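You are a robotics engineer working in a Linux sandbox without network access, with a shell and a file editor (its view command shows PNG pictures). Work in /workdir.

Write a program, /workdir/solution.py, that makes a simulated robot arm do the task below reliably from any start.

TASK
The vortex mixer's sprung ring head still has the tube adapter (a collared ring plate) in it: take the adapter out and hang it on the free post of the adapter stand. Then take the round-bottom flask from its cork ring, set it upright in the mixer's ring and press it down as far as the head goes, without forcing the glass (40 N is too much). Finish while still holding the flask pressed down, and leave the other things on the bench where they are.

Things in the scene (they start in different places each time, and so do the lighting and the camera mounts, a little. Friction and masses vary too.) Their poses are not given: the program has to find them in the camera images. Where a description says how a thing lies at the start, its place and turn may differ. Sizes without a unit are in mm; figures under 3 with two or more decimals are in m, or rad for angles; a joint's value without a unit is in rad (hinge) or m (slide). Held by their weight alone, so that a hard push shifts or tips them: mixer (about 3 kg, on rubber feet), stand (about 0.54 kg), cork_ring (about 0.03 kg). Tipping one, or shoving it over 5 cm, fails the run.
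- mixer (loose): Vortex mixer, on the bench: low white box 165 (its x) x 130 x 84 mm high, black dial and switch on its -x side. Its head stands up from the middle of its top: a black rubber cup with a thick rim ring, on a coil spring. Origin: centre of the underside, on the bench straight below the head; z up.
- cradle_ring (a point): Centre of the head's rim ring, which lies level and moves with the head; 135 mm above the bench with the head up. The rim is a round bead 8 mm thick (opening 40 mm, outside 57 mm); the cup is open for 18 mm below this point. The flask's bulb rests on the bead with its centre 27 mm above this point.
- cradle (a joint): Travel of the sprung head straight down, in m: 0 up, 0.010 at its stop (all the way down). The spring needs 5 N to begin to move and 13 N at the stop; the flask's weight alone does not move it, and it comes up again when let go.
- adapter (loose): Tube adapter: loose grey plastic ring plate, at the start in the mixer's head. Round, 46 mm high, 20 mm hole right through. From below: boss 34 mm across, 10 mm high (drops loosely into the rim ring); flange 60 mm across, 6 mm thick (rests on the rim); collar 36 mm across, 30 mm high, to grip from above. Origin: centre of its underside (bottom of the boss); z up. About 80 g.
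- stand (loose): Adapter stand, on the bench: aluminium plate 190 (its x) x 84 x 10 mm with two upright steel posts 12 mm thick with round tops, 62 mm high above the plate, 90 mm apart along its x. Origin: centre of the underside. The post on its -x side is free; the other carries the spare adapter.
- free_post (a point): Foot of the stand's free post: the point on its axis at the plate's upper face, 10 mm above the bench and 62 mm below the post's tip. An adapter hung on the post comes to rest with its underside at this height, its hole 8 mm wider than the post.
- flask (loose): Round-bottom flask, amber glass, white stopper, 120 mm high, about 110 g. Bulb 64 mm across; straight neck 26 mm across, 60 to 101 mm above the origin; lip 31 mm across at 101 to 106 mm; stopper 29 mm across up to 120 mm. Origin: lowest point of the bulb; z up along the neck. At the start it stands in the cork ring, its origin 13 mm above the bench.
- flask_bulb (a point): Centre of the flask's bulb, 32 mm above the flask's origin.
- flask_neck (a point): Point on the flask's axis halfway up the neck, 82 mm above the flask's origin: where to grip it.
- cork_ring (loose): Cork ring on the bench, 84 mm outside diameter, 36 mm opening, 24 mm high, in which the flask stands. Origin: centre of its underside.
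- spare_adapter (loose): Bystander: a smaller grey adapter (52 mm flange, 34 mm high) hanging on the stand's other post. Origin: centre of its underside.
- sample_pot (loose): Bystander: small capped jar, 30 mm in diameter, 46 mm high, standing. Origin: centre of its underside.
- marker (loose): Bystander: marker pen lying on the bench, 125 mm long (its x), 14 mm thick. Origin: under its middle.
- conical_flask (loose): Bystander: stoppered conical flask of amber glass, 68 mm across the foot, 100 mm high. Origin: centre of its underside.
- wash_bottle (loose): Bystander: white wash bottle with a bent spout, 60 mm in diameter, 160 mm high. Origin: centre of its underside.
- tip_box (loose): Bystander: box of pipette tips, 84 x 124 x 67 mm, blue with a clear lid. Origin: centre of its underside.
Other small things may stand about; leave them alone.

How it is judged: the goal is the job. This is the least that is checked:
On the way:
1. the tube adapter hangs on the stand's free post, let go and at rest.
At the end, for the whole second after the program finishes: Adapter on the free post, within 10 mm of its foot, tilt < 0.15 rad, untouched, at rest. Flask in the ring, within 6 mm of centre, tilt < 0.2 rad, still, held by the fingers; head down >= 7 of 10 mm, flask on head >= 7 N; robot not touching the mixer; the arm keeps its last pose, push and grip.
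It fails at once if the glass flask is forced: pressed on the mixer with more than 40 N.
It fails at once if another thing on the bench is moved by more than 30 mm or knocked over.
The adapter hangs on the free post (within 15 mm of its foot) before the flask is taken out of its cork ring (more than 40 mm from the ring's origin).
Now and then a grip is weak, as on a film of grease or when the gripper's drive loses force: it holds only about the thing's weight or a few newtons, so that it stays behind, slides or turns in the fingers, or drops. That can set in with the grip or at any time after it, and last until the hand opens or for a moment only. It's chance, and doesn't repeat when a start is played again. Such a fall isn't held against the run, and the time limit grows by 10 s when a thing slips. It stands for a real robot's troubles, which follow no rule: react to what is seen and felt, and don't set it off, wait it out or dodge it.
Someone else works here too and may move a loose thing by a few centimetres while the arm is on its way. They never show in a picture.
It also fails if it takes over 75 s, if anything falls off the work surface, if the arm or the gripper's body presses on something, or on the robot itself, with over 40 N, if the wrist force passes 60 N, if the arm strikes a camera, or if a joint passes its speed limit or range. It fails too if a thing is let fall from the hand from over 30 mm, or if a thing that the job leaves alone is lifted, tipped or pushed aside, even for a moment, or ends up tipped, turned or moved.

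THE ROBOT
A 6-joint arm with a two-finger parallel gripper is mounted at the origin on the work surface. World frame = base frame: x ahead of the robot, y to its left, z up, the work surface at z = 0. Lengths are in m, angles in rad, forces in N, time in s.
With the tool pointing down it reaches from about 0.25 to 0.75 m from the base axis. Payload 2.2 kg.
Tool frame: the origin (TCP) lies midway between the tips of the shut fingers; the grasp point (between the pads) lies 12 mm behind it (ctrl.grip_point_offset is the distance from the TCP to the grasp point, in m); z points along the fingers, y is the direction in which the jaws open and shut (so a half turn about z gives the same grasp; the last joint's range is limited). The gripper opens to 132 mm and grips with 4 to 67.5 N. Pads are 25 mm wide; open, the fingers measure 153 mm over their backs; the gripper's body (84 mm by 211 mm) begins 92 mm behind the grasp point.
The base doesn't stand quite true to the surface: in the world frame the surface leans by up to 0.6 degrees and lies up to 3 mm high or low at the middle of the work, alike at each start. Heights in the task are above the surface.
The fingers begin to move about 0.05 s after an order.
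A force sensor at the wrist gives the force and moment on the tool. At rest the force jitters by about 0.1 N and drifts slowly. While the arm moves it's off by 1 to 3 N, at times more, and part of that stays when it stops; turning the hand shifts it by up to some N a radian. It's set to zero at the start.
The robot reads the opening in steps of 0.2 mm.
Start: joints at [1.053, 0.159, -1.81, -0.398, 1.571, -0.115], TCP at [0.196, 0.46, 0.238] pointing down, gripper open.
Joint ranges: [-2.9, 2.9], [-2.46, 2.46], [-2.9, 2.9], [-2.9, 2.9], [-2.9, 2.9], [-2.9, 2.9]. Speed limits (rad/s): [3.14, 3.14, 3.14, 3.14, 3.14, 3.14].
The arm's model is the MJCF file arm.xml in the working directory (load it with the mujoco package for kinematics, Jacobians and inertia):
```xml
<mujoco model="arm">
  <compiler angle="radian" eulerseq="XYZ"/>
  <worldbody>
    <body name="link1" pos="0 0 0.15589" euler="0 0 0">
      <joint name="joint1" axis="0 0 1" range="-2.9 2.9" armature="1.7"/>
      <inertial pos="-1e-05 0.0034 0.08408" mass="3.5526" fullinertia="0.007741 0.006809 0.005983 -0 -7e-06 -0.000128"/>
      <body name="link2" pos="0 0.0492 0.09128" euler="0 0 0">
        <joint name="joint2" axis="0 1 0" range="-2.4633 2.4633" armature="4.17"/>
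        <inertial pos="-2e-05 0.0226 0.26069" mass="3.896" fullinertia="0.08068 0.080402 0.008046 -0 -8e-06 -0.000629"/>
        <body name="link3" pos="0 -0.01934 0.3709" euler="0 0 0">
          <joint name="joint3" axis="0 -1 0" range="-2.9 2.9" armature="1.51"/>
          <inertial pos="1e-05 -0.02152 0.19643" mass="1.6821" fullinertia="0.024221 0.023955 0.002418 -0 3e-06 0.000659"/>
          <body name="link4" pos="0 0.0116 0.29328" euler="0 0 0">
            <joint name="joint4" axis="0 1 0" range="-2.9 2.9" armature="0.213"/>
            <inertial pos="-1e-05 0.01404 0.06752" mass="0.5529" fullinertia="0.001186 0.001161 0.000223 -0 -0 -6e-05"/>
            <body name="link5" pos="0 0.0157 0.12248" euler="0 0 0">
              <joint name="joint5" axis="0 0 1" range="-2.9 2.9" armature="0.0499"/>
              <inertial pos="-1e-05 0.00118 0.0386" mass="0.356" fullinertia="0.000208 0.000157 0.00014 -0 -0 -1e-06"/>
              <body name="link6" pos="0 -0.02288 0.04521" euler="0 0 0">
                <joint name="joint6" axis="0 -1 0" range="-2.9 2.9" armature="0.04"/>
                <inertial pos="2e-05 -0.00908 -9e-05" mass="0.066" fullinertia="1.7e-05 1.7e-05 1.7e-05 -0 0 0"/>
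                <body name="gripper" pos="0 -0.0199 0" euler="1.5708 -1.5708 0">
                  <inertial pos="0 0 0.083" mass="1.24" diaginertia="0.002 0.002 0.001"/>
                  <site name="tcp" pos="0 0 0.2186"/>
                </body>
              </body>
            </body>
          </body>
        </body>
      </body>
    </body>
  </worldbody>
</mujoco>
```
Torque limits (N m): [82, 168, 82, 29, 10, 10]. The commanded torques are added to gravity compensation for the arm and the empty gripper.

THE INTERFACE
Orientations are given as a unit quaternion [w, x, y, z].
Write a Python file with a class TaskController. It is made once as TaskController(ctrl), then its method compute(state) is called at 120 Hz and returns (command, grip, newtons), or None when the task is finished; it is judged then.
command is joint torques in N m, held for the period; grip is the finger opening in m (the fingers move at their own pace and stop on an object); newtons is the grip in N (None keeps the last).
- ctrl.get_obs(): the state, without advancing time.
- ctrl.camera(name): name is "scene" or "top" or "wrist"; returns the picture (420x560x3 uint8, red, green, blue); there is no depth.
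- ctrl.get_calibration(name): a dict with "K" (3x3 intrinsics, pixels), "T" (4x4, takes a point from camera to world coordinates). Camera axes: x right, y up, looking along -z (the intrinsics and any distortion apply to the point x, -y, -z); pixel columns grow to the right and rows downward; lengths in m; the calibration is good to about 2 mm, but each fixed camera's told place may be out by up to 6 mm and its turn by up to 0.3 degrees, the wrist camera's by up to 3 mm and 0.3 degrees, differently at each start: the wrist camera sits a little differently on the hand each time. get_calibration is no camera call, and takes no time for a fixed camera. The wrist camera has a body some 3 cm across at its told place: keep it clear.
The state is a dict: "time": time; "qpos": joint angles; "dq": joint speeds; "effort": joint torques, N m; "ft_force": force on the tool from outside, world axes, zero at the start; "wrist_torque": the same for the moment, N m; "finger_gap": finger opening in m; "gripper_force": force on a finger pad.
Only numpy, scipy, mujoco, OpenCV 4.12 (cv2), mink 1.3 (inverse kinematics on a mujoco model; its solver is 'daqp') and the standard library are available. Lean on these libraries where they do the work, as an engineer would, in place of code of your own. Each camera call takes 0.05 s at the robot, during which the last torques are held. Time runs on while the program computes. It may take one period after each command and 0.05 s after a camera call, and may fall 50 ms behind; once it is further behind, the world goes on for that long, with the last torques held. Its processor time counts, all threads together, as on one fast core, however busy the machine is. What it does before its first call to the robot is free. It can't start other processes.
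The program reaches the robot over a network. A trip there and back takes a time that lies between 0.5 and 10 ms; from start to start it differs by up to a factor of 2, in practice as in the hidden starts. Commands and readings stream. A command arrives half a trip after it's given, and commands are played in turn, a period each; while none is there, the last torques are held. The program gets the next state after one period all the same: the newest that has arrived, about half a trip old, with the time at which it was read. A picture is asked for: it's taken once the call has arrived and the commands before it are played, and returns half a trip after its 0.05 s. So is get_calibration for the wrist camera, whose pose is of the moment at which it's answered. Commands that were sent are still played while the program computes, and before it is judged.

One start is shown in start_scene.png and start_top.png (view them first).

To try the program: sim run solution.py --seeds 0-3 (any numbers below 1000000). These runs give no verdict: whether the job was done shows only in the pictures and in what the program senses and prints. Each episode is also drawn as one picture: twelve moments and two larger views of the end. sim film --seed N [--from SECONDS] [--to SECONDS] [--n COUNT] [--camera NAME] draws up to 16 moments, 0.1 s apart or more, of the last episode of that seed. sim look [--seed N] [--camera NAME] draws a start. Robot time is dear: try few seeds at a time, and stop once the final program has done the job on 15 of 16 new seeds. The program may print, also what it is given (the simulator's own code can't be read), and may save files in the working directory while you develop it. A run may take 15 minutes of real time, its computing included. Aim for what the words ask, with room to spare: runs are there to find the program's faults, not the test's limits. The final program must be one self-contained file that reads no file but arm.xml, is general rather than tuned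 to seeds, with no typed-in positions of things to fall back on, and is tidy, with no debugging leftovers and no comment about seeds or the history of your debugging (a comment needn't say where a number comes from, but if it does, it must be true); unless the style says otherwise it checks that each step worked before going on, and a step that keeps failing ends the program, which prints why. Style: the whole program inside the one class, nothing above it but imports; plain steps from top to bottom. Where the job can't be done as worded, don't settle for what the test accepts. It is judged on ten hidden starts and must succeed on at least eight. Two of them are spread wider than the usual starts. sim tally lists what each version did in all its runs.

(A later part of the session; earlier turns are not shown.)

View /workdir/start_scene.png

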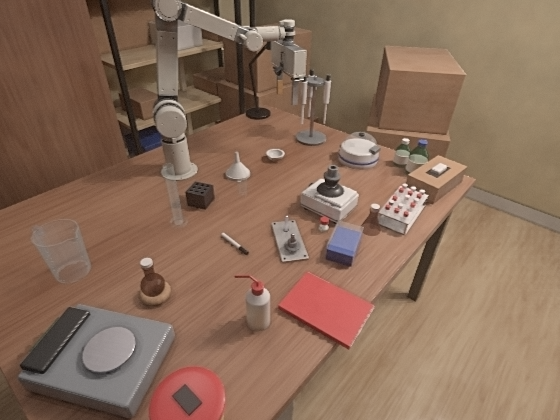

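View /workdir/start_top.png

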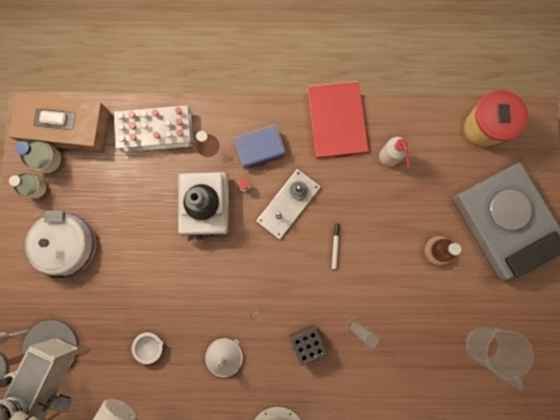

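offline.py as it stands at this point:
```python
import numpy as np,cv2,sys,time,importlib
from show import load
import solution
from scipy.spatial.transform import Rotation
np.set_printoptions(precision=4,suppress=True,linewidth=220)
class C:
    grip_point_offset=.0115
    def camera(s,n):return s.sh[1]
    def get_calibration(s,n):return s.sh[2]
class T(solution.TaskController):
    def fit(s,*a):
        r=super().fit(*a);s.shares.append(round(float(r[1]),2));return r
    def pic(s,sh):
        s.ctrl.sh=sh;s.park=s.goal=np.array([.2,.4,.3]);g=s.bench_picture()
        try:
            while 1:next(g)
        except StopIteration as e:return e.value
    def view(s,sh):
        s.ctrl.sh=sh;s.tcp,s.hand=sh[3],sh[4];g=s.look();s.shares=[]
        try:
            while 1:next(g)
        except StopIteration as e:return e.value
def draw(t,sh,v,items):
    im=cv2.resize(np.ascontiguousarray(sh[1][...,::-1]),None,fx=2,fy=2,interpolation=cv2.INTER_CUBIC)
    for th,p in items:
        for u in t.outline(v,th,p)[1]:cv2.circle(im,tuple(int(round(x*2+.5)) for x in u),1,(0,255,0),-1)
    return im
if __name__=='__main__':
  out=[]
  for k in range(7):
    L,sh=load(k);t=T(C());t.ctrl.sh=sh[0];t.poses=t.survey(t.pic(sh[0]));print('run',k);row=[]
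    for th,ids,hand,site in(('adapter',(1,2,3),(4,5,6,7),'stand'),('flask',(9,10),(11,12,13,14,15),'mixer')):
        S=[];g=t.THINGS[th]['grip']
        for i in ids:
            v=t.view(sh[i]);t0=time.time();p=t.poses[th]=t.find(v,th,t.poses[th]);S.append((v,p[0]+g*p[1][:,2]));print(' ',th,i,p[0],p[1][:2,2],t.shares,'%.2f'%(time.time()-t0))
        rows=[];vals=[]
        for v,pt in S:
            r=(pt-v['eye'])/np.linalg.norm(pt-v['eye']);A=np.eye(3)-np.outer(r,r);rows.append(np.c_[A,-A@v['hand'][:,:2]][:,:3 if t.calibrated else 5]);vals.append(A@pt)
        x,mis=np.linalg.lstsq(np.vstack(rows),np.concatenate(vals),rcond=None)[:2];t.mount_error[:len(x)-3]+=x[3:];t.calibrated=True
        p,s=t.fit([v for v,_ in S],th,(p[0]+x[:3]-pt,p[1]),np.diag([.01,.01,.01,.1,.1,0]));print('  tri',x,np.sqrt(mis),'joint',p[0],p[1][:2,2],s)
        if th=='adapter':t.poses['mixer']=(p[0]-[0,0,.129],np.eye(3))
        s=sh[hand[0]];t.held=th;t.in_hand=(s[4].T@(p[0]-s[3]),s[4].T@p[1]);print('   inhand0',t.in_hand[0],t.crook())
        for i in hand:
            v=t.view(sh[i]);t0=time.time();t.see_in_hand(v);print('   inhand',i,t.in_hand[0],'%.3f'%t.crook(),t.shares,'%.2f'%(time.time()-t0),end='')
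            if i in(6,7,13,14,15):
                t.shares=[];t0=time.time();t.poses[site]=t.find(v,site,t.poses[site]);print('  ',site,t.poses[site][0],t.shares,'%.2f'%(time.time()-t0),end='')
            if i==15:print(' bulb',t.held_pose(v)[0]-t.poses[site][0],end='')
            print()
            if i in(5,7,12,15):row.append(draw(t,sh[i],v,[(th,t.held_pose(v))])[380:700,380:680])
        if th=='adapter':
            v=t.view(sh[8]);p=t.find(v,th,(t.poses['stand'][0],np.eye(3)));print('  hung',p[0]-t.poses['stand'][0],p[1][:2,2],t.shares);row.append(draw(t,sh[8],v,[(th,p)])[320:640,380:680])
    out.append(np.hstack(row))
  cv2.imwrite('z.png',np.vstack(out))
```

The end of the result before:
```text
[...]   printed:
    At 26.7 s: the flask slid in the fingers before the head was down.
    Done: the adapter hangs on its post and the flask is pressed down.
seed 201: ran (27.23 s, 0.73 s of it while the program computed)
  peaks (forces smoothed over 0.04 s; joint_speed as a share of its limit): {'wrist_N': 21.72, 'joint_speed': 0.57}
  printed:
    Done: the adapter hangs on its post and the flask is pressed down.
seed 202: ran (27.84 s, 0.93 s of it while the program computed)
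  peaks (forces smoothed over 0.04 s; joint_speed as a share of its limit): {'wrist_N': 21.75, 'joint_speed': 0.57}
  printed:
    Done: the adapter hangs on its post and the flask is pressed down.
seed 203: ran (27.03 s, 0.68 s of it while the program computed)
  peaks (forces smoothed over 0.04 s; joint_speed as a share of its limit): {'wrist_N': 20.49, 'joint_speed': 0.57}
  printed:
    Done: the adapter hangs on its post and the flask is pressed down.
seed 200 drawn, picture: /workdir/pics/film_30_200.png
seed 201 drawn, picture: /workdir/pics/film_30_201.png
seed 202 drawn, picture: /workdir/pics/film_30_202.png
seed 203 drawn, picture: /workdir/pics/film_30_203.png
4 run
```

```bash
cd /workdir; cat > ends.py <<'E'
import sys,glob,cv2,numpy as np,os
o=[]
for s in sys.argv[1:]:
    f=max(glob.glob(f'pics/film_*_{s}.png'),key=os.path.getmtime);im=cv2.imread(f)
    x=np.hstack([cv2.resize(im[0:225,0:300],(400,300)),cv2.resize(im[450:675,900:1200],(400,300)),cv2.resize(im[675:],(800,300))]);cv2.putText(x,s,(5,290),0,.8,(0,255,0),2);o.append(x)
cv2.imwrite('z.png',np.vstack(o))
E
python ends.py 200 201 202 203; sim film --seed 200 --from 24.5 --to 26.6 --n 8 --camera wrist
```

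View /workdir/z.png

```text
picture: /workdir/pics/part_1_200.png
```

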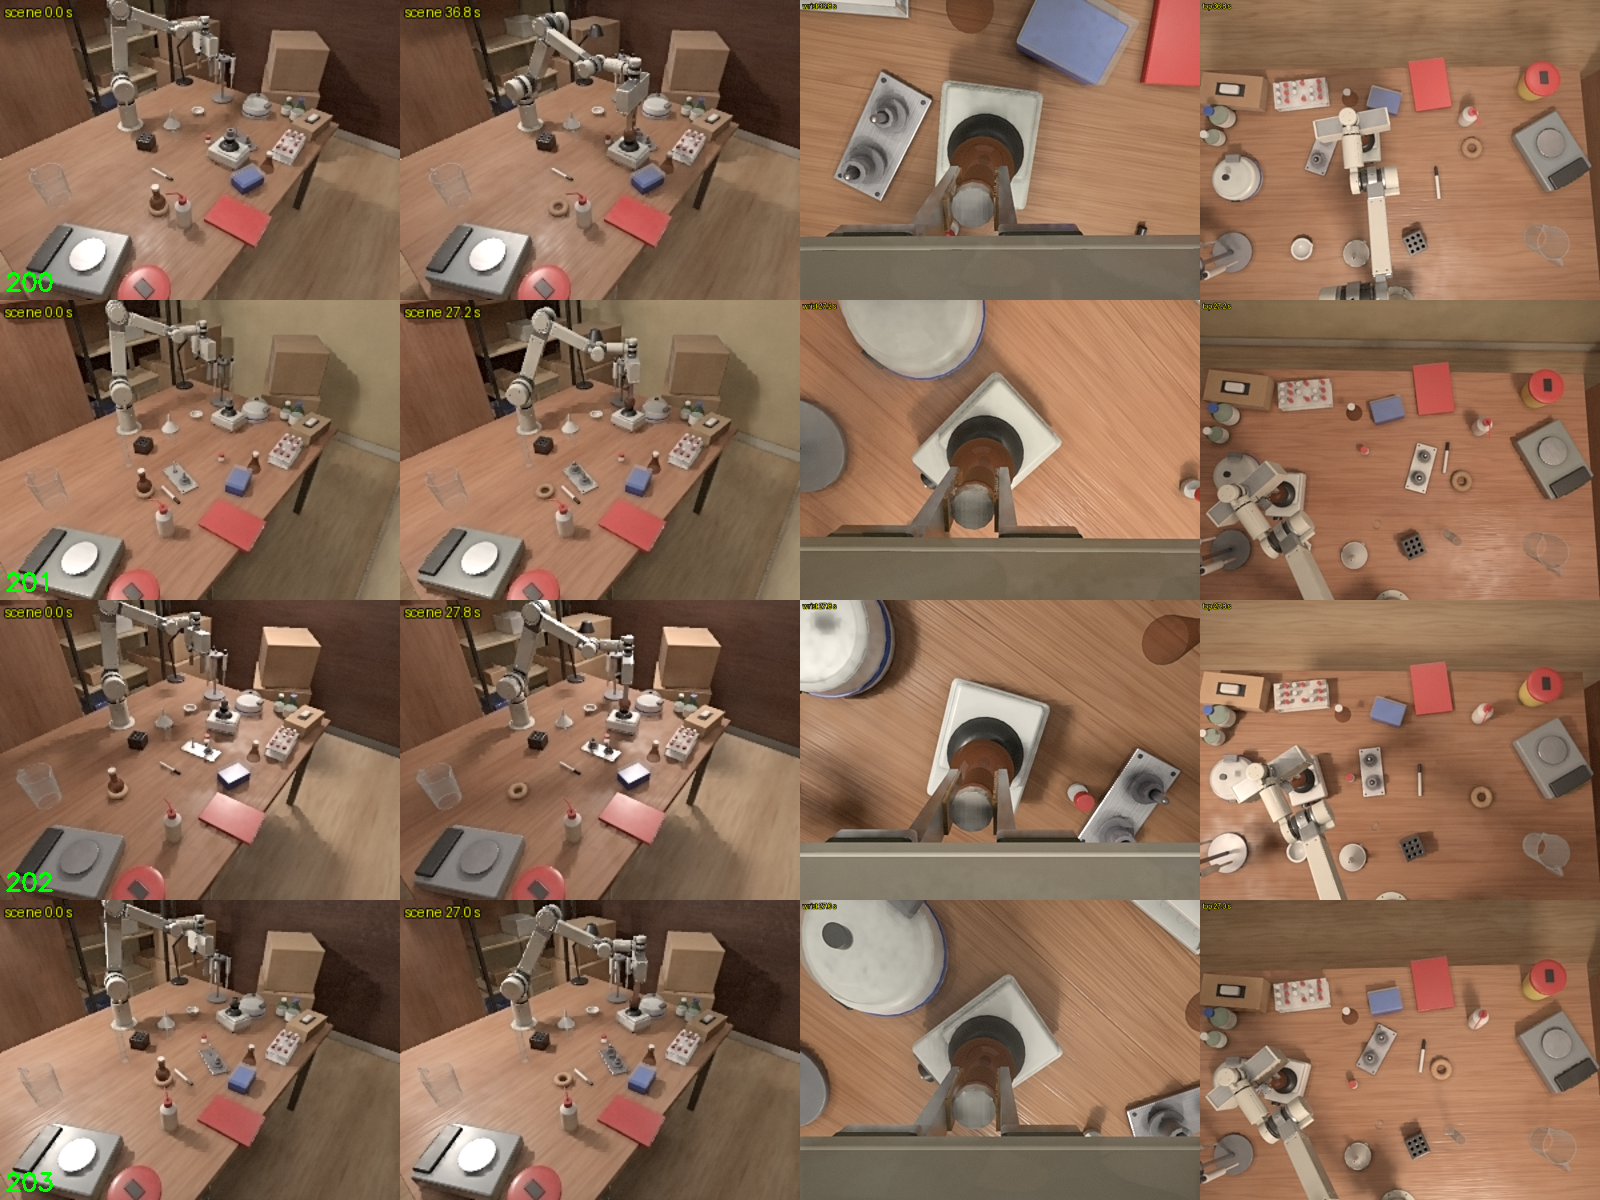

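View /workdir/pics/part_1_200.png

```bash
cd /workdir; sim run solution.py --seeds 204-209 | grep -v drawn; python ends.py 204 205 206 207 208 209
```

View /workdir/z.png

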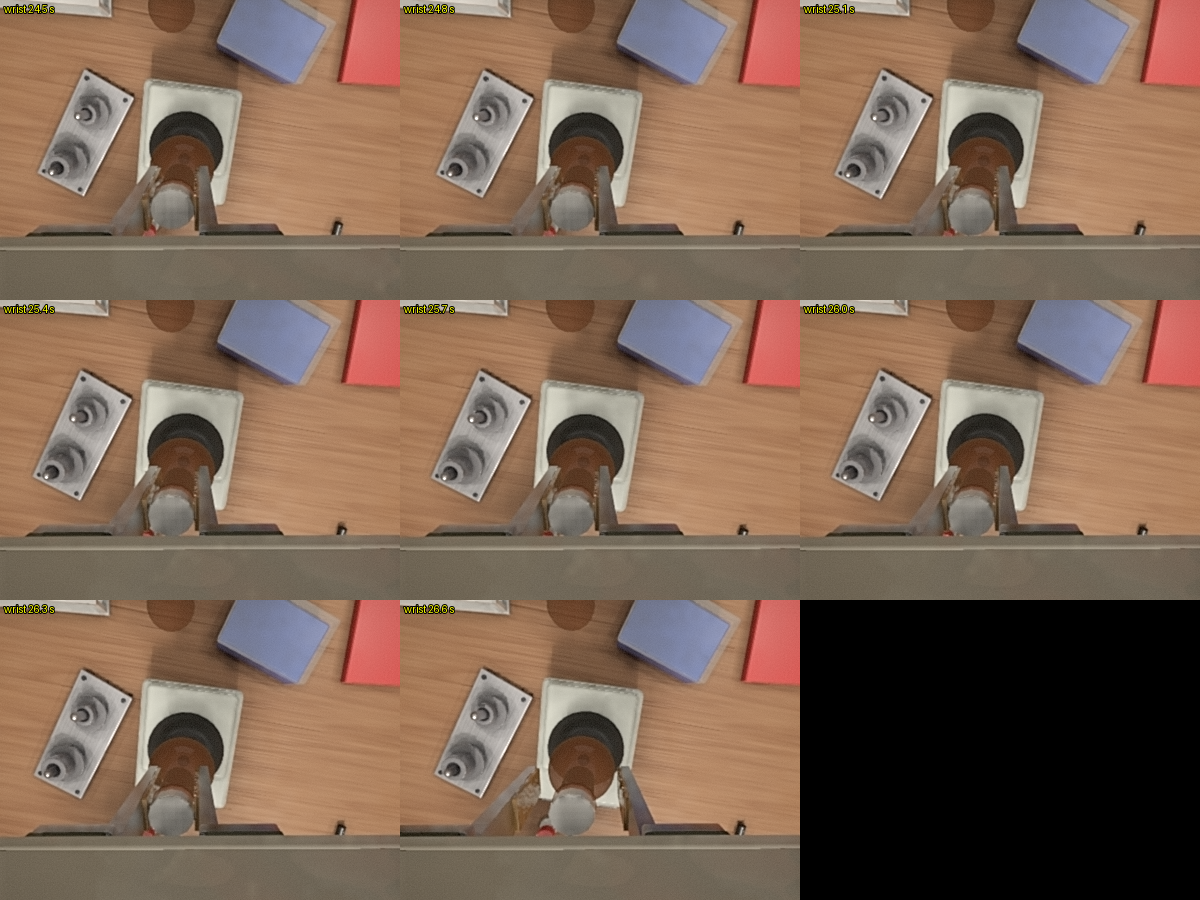

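```text
seed 204: ran (27.28 s, 0.78 s of it while the program computed)
  peaks (forces smoothed over 0.04 s; joint_speed as a share of its limit): {'wrist_N': 20.08, 'joint_speed': 0.57}
  printed:
    Done: the adapter hangs on its post and the flask is pressed down.
seed 205: ran (34.73 s, 0.72 s of it while the program computed)
  peaks (forces smoothed over 0.04 s; joint_speed as a share of its limit): {'wrist_N': 22.12, 'joint_speed': 0.57}
  printed:
    At 22.4 s: the flask slips in the fingers.
    Done: the adapter hangs on its post and the flask is pressed down.
seed 206: ran (27.53 s, 0.8 s of it while the program computed)
  peaks (forces smoothed over 0.04 s; joint_speed as a share of its limit): {'wrist_N': 20.24, 'joint_speed': 0.57}
  printed:
    Done: the adapter hangs on its post and the flask is pressed down.
seed 207: ran (29.15 s, 0.72 s of it while the program computed)
  peaks (forces smoothed over 0.04 s; joint_speed as a share of its limit): {'wrist_N': 22.77, 'joint_speed': 0.57}
  printed:
    Done: the adapter hangs on its post and the flask is pressed down.
seed 208: ran (28.17 s, 0.64 s of it while the program computed)
  peaks (forces smoothed over 0.04 s; joint_speed as a share of its limit): {'wrist_N': 19.65, 'joint_speed': 0.57}
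  printed:
    Done: the adapter hangs on its post and the flask is pressed down.
seed 209: ran (28.43 s, 0.72 s of it while the program computed)
  peaks (forces smoothed over 0.04 s; joint_speed as a share of its limit): {'wrist_N': 22.75, 'joint_speed': 0.57}
  printed:
    Done: the adapter hangs on its post and the flask is pressed down.
6 run
```

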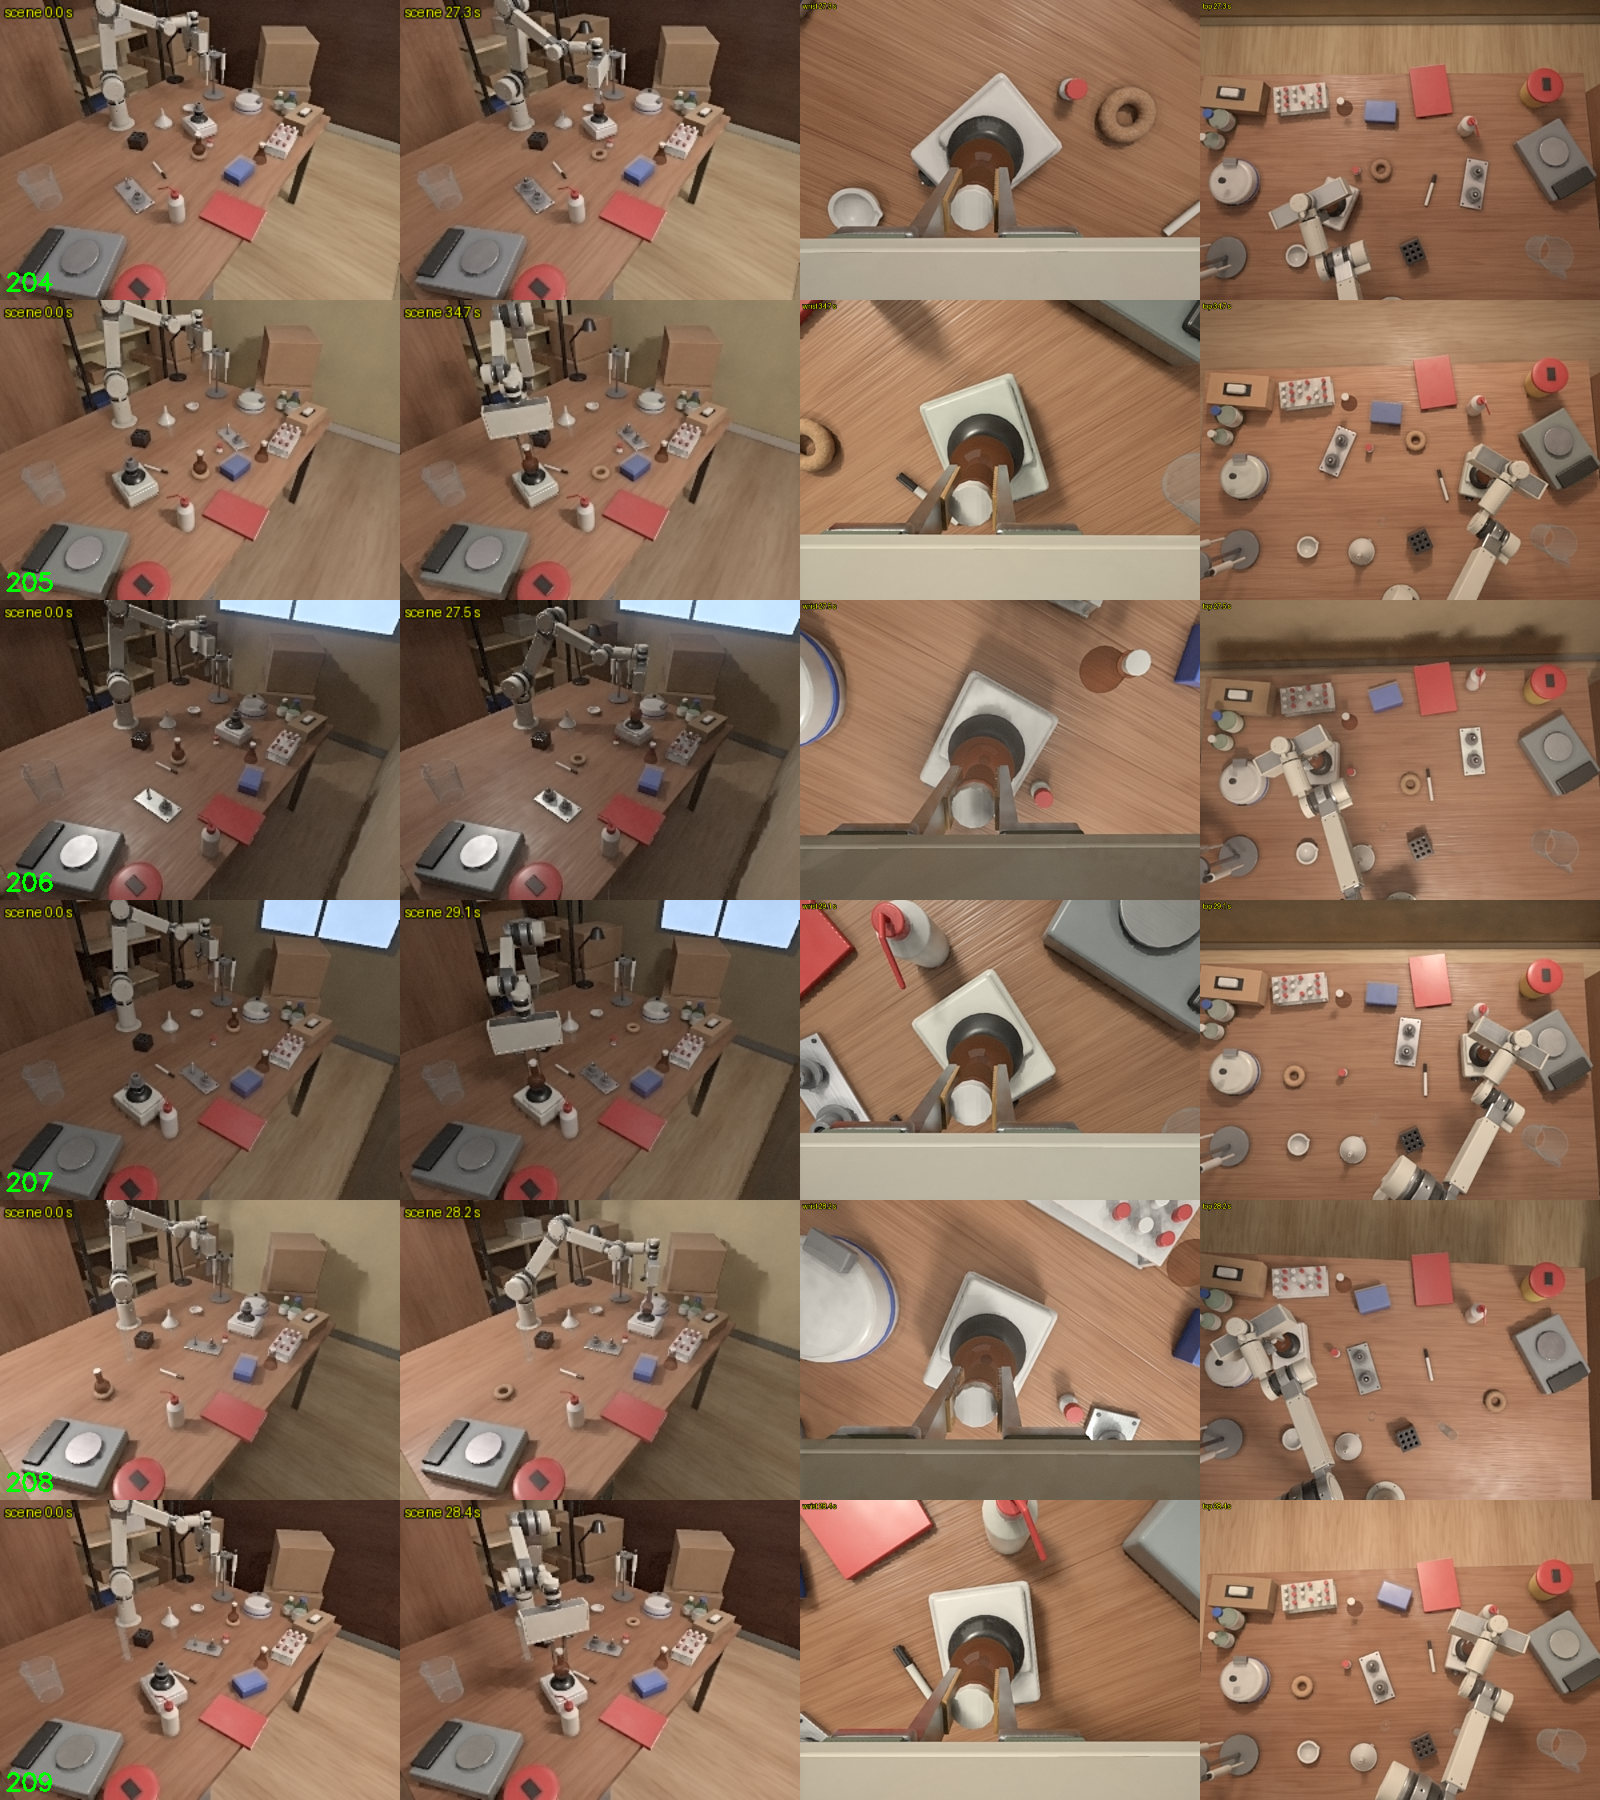

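```bash
cd /workdir; sim run solution.py --seeds 210-215 | grep -v drawn; python ends.py 210 211 212 213 214 215
```

View /workdir/z.png

```bash
cd /workdir; for s in 206 $(seq 300 419); do f=$(sim look --seed $s --camera top | awk '{print $2}'); mv $f looks/top_$s.png; done; python - <<'E'
import cv2,glob,numpy as np,pickle
from offline import *
D=pickle.load(open(sorted(glob.glob('data/cap*'))[0],'rb'));rows=[];o=[]
for s in [206]+list(range(300,420)):
    im=cv2.imread(f'looks/top_{s}.png');t=T(C());pic=t.pic([0,im[...,::-1],D['top'][1]]);t.poses=t.survey(pic);P=t.poses;w=t.bearing(P['stand'][1][:,0]);g=P['stand'][0]+[0,0,.034]
    y=t.free_yaw('adapter',g,w);f=P['flask'][0]+[0,0,.05];yf=t.free_yaw('flask',f,t.bearing(f));a=P['adapter'][0]+[0,0,.034]
    rows.append([s,t.clearance('adapter',g,y,0),t.clearance('flask',f,yf,0),t.clearance('adapter',a,t.free_yaw('adapter',a,t.bearing(a)),0),*P['bottle'][0][:2],np.hypot(*a[:2]),np.hypot(*f[:2])])
    for k,z,c in(('mixer',.1,(0,255,0)),('stand',.01,(255,0,0)),('flask',.133,(0,255,255)),('bottle',.15,(255,0,255))):
        u=pic['projection']@[*P[k][0][:2],z,1];cv2.circle(im,tuple((u[:2]/u[2]).astype(int)),16,c,3)
    o.append(cv2.resize(im[90:330,70:490],None,fx=.47,fy=.47,interpolation=cv2.INTER_AREA))
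R=np.array(rows);print(R[0]);print(R.min(0),R.max(0),sep='\n');print(R[np.argsort(R[:,2])[:3]]);print(R[np.argsort(R[:,1])[:3]])
cv2.imwrite('z2.png',np.vstack([np.hstack(o[1+i*10:11+i*10]) for i in range(12)]))
E
```

View /workdir/z2.png

```text
seed 210: ran (28.09 s, 0.6 s of it while the program computed)
  peaks (forces smoothed over 0.04 s; joint_speed as a share of its limit): {'wrist_N': 20.43, 'joint_speed': 0.57}
  printed:
    Done: the adapter hangs on its post and the flask is pressed down.
seed 211: ran (40.28 s, 0.75 s of it while the program computed)
  peaks (forces smoothed over 0.04 s; joint_speed as a share of its limit): {'wrist_N': 21.68, 'joint_speed': 0.57}
  printed:
    At 8.9 s: the adapter slips in the fingers.
    At 27.7 s: the flask slips in the fingers.
    Done: the adapter hangs on its post and the flask is pressed down.
seed 212: ran (27.52 s, 0.79 s of it while the program computed)
  peaks (forces smoothed over 0.04 s; joint_speed as a share of its limit): {'wrist_N': 21.55, 'joint_speed': 0.57}
  printed:
    Done: the adapter hangs on its post and the flask is pressed down.
seed 213: ran (27.99 s, 0.67 s of it while the program computed)
  peaks (forces smoothed over 0.04 s; joint_speed as a share of its limit): {'wrist_N': 21.27, 'joint_speed': 0.57}
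  printed:
    Done: the adapter hangs on its post and the flask is pressed down.
seed 214: ran (29.91 s, 0.72 s of it while the program computed)
  peaks (forces smoothed over 0.04 s; joint_speed as a share of its limit): {'wrist_N': 19.47, 'joint_speed': 0.57}
  printed:
    Done: the adapter hangs on its post and the flask is pressed down.
seed 215: ran (37.07 s, 0.78 s of it while the program computed)
  peaks (forces smoothed over 0.04 s; joint_speed as a share of its limit): {'wrist_N': 21.22, 'joint_speed': 0.57}
  printed:
    At 26.9 s: the flask slid in the fingers before the head was down.
    Done: the adapter hangs on its post and the flask is pressed down.
6 run
```

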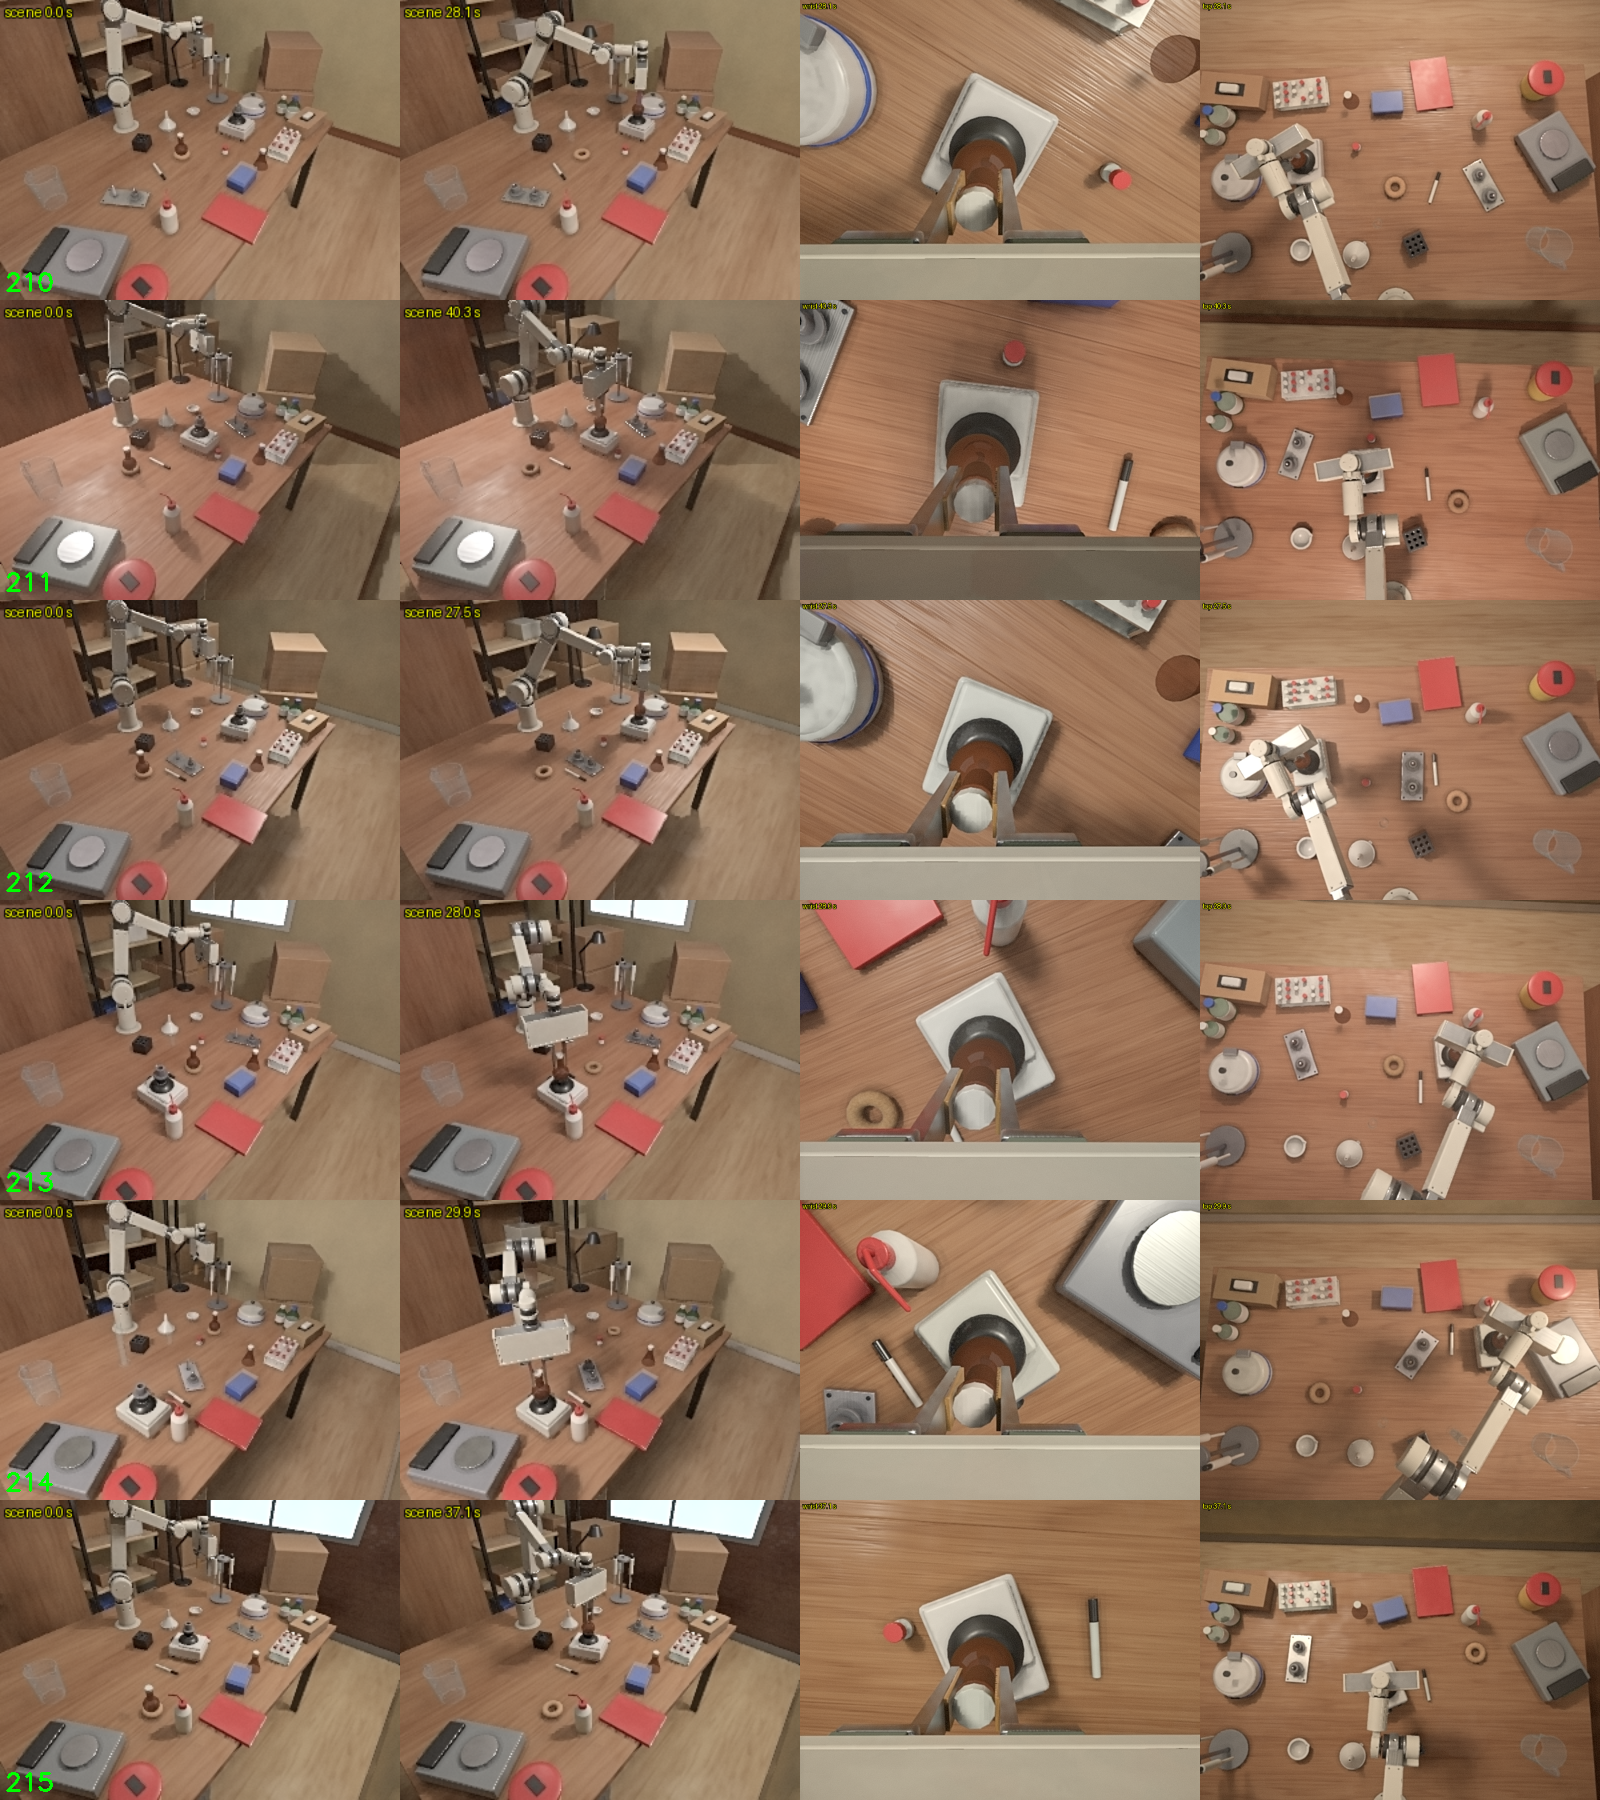

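```text
Traceback (most recent call last):
  File "<stdin>", line 5, in <module>
  File "/workdir/offline.py", line 16, in pic
    while 1:next(g)
            ~~~~^^^
  File "/workdir/solution.py", line 450, in bench_picture
    yield from self.move(self.park, self.bearing(self.park), 0.0)
  File "/workdir/solution.py", line 403, in move
    if np.linalg.norm(self.tcp - self.goal) > 0.015:
                      ^^^^^^^^
AttributeError: 'T' object has no attribute 'tcp'
```

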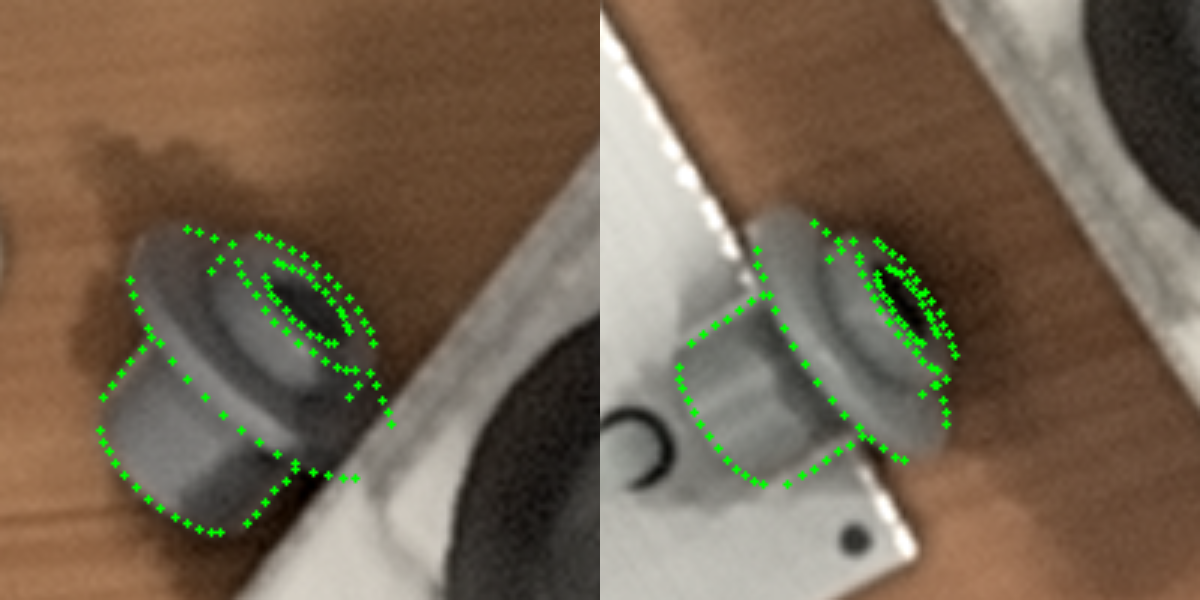

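```bash
cd /workdir; sed -i 's/s.park=s.goal=/s.park=s.tcp=s.goal=/' offline.py; python - <<'E'
import cv2,glob,numpy as np,pickle
from offline import *
D=pickle.load(open(sorted(glob.glob('data/cap*'))[0],'rb'));rows=[];o=[]
for s in [206]+list(range(300,420)):
    im=cv2.imread(f'looks/top_{s}.png');t=T(C());pic=t.pic([0,im[...,::-1],D['top'][1]]);t.poses=t.survey(pic);P=t.poses;w=t.bearing(P['stand'][1][:,0]);g=P['stand'][0]+[0,0,.034]
    y=t.free_yaw('adapter',g,w);f=P['flask'][0]+[0,0,.05];yf=t.free_yaw('flask',f,t.bearing(f));a=P['adapter'][0]+[0,0,.034]
    rows.append([s,t.clearance('adapter',g,y,0),t.clearance('flask',f,yf,0),t.clearance('adapter',a,t.free_yaw('adapter',a,t.bearing(a)),0),*P['bottle'][0][:2],np.hypot(*a[:2]),np.hypot(*f[:2])])
    for k,z,c in(('mixer',.1,(0,255,0)),('stand',.01,(255,0,0)),('flask',.133,(0,255,255)),('bottle',.15,(255,0,255))):
        u=pic['projection']@[*P[k][0][:2],z,1];cv2.circle(im,tuple((u[:2]/u[2]).astype(int)),16,c,3)
    o.append(cv2.resize(im[90:330,70:490],None,fx=.47,fy=.47,interpolation=cv2.INTER_AREA))
R=np.array(rows);print(R[0]);print(R.min(0),R.max(0),sep='\n');print(R[np.argsort(R[:,2])[:3]]);print(R[np.argsort(R[:,1])[:3]])
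cv2.imwrite('z2.png',np.vstack([np.hstack(o[1+i*10:11+i*10]) for i in range(12)]))
E
sim tally
```

View /workdir/z2.png

```text
[206.       0.1325   0.2063   0.0152   0.756    0.369    0.6226   0.4678]
[206.       0.0254   0.0267   0.0152   0.588   -0.375    0.4145   0.4095]
[419.       0.3546   0.542    0.0152   0.795    0.369    0.6965   0.7353]
[[414.       0.2885   0.0267   0.0152   0.744   -0.318    0.5169   0.7163]
 [363.       0.1013   0.0303   0.0152   0.69    -0.291    0.5778   0.6657]
 [308.       0.1441   0.0348   0.0152   0.759   -0.348    0.6181   0.7296]]
[[318.       0.0254   0.129    0.0152   0.783   -0.375    0.5297   0.658 ]
 [395.       0.0278   0.0571   0.0152   0.588   -0.363    0.5913   0.64  ]
 [367.       0.0279   0.464    0.0152   0.756   -0.33     0.5906   0.6271]]
versions 1-1: 2 runs
version 2, explore.py: 1 runs, on seeds 0; peak wrist force 3 N, highest fall 0 mm, largest shift of a thing to be left alone 0 mm
version 3, dev.py: 1 runs, on seeds 1; peak wrist force 34 N, highest fall 0 mm, largest shift of a thing to be left alone 0 mm
version 4, dev.py: 6 runs, on seeds 2-7; peak wrist force 21 N, highest fall 0 mm, largest shift of a thing to be left alone 0 mm
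version 5, dev.py: 2 runs, on seeds 9-10; peak wrist force 23 N, highest fall 0 mm, largest shift of a thing to be left alone 0 mm
version 6, dev_a.py: 2 runs, on seeds 11-12; peak wrist force 3 N, highest fall 111 mm, largest shift of a thing to be left alone 1 mm
version 7, dev_a.py: 2 runs, on seeds 5-6; peak wrist force 23 N, highest fall 100 mm, largest shift of a thing to be left alone 0 mm
version 8, dev_b.py: 2 runs, on seeds 3,8; peak wrist force 23 N, highest fall 143 mm, largest shift of a thing to be left alone 0 mm
version 9, dev_b.py: 3 runs, on seeds 57,60,108; peak wrist force 22 N, highest fall 0 mm, largest shift of a thing to be left alone 0 mm
version 10, dev_a.py: 2 runs, on seeds 22,39; peak wrist force 23 N, highest fall 192 mm, largest shift of a thing to be left alone 12 mm
version 11, dev_b.py: 2 runs, on seeds 14-15; peak wrist force 22 N, highest fall 0 mm, largest shift of a thing to be left alone 0 mm
version 12, dev_a.py: 1 runs, on seeds 39; peak wrist force 21 N, highest fall 157 mm, largest shift of a thing to be left alone 9 mm
version 13, solution.py as it stands: 16 runs, on seeds 200-215; peak wrist force 24 N, highest fall 0 mm, largest shift of a thing to be left alone 4 mm
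```

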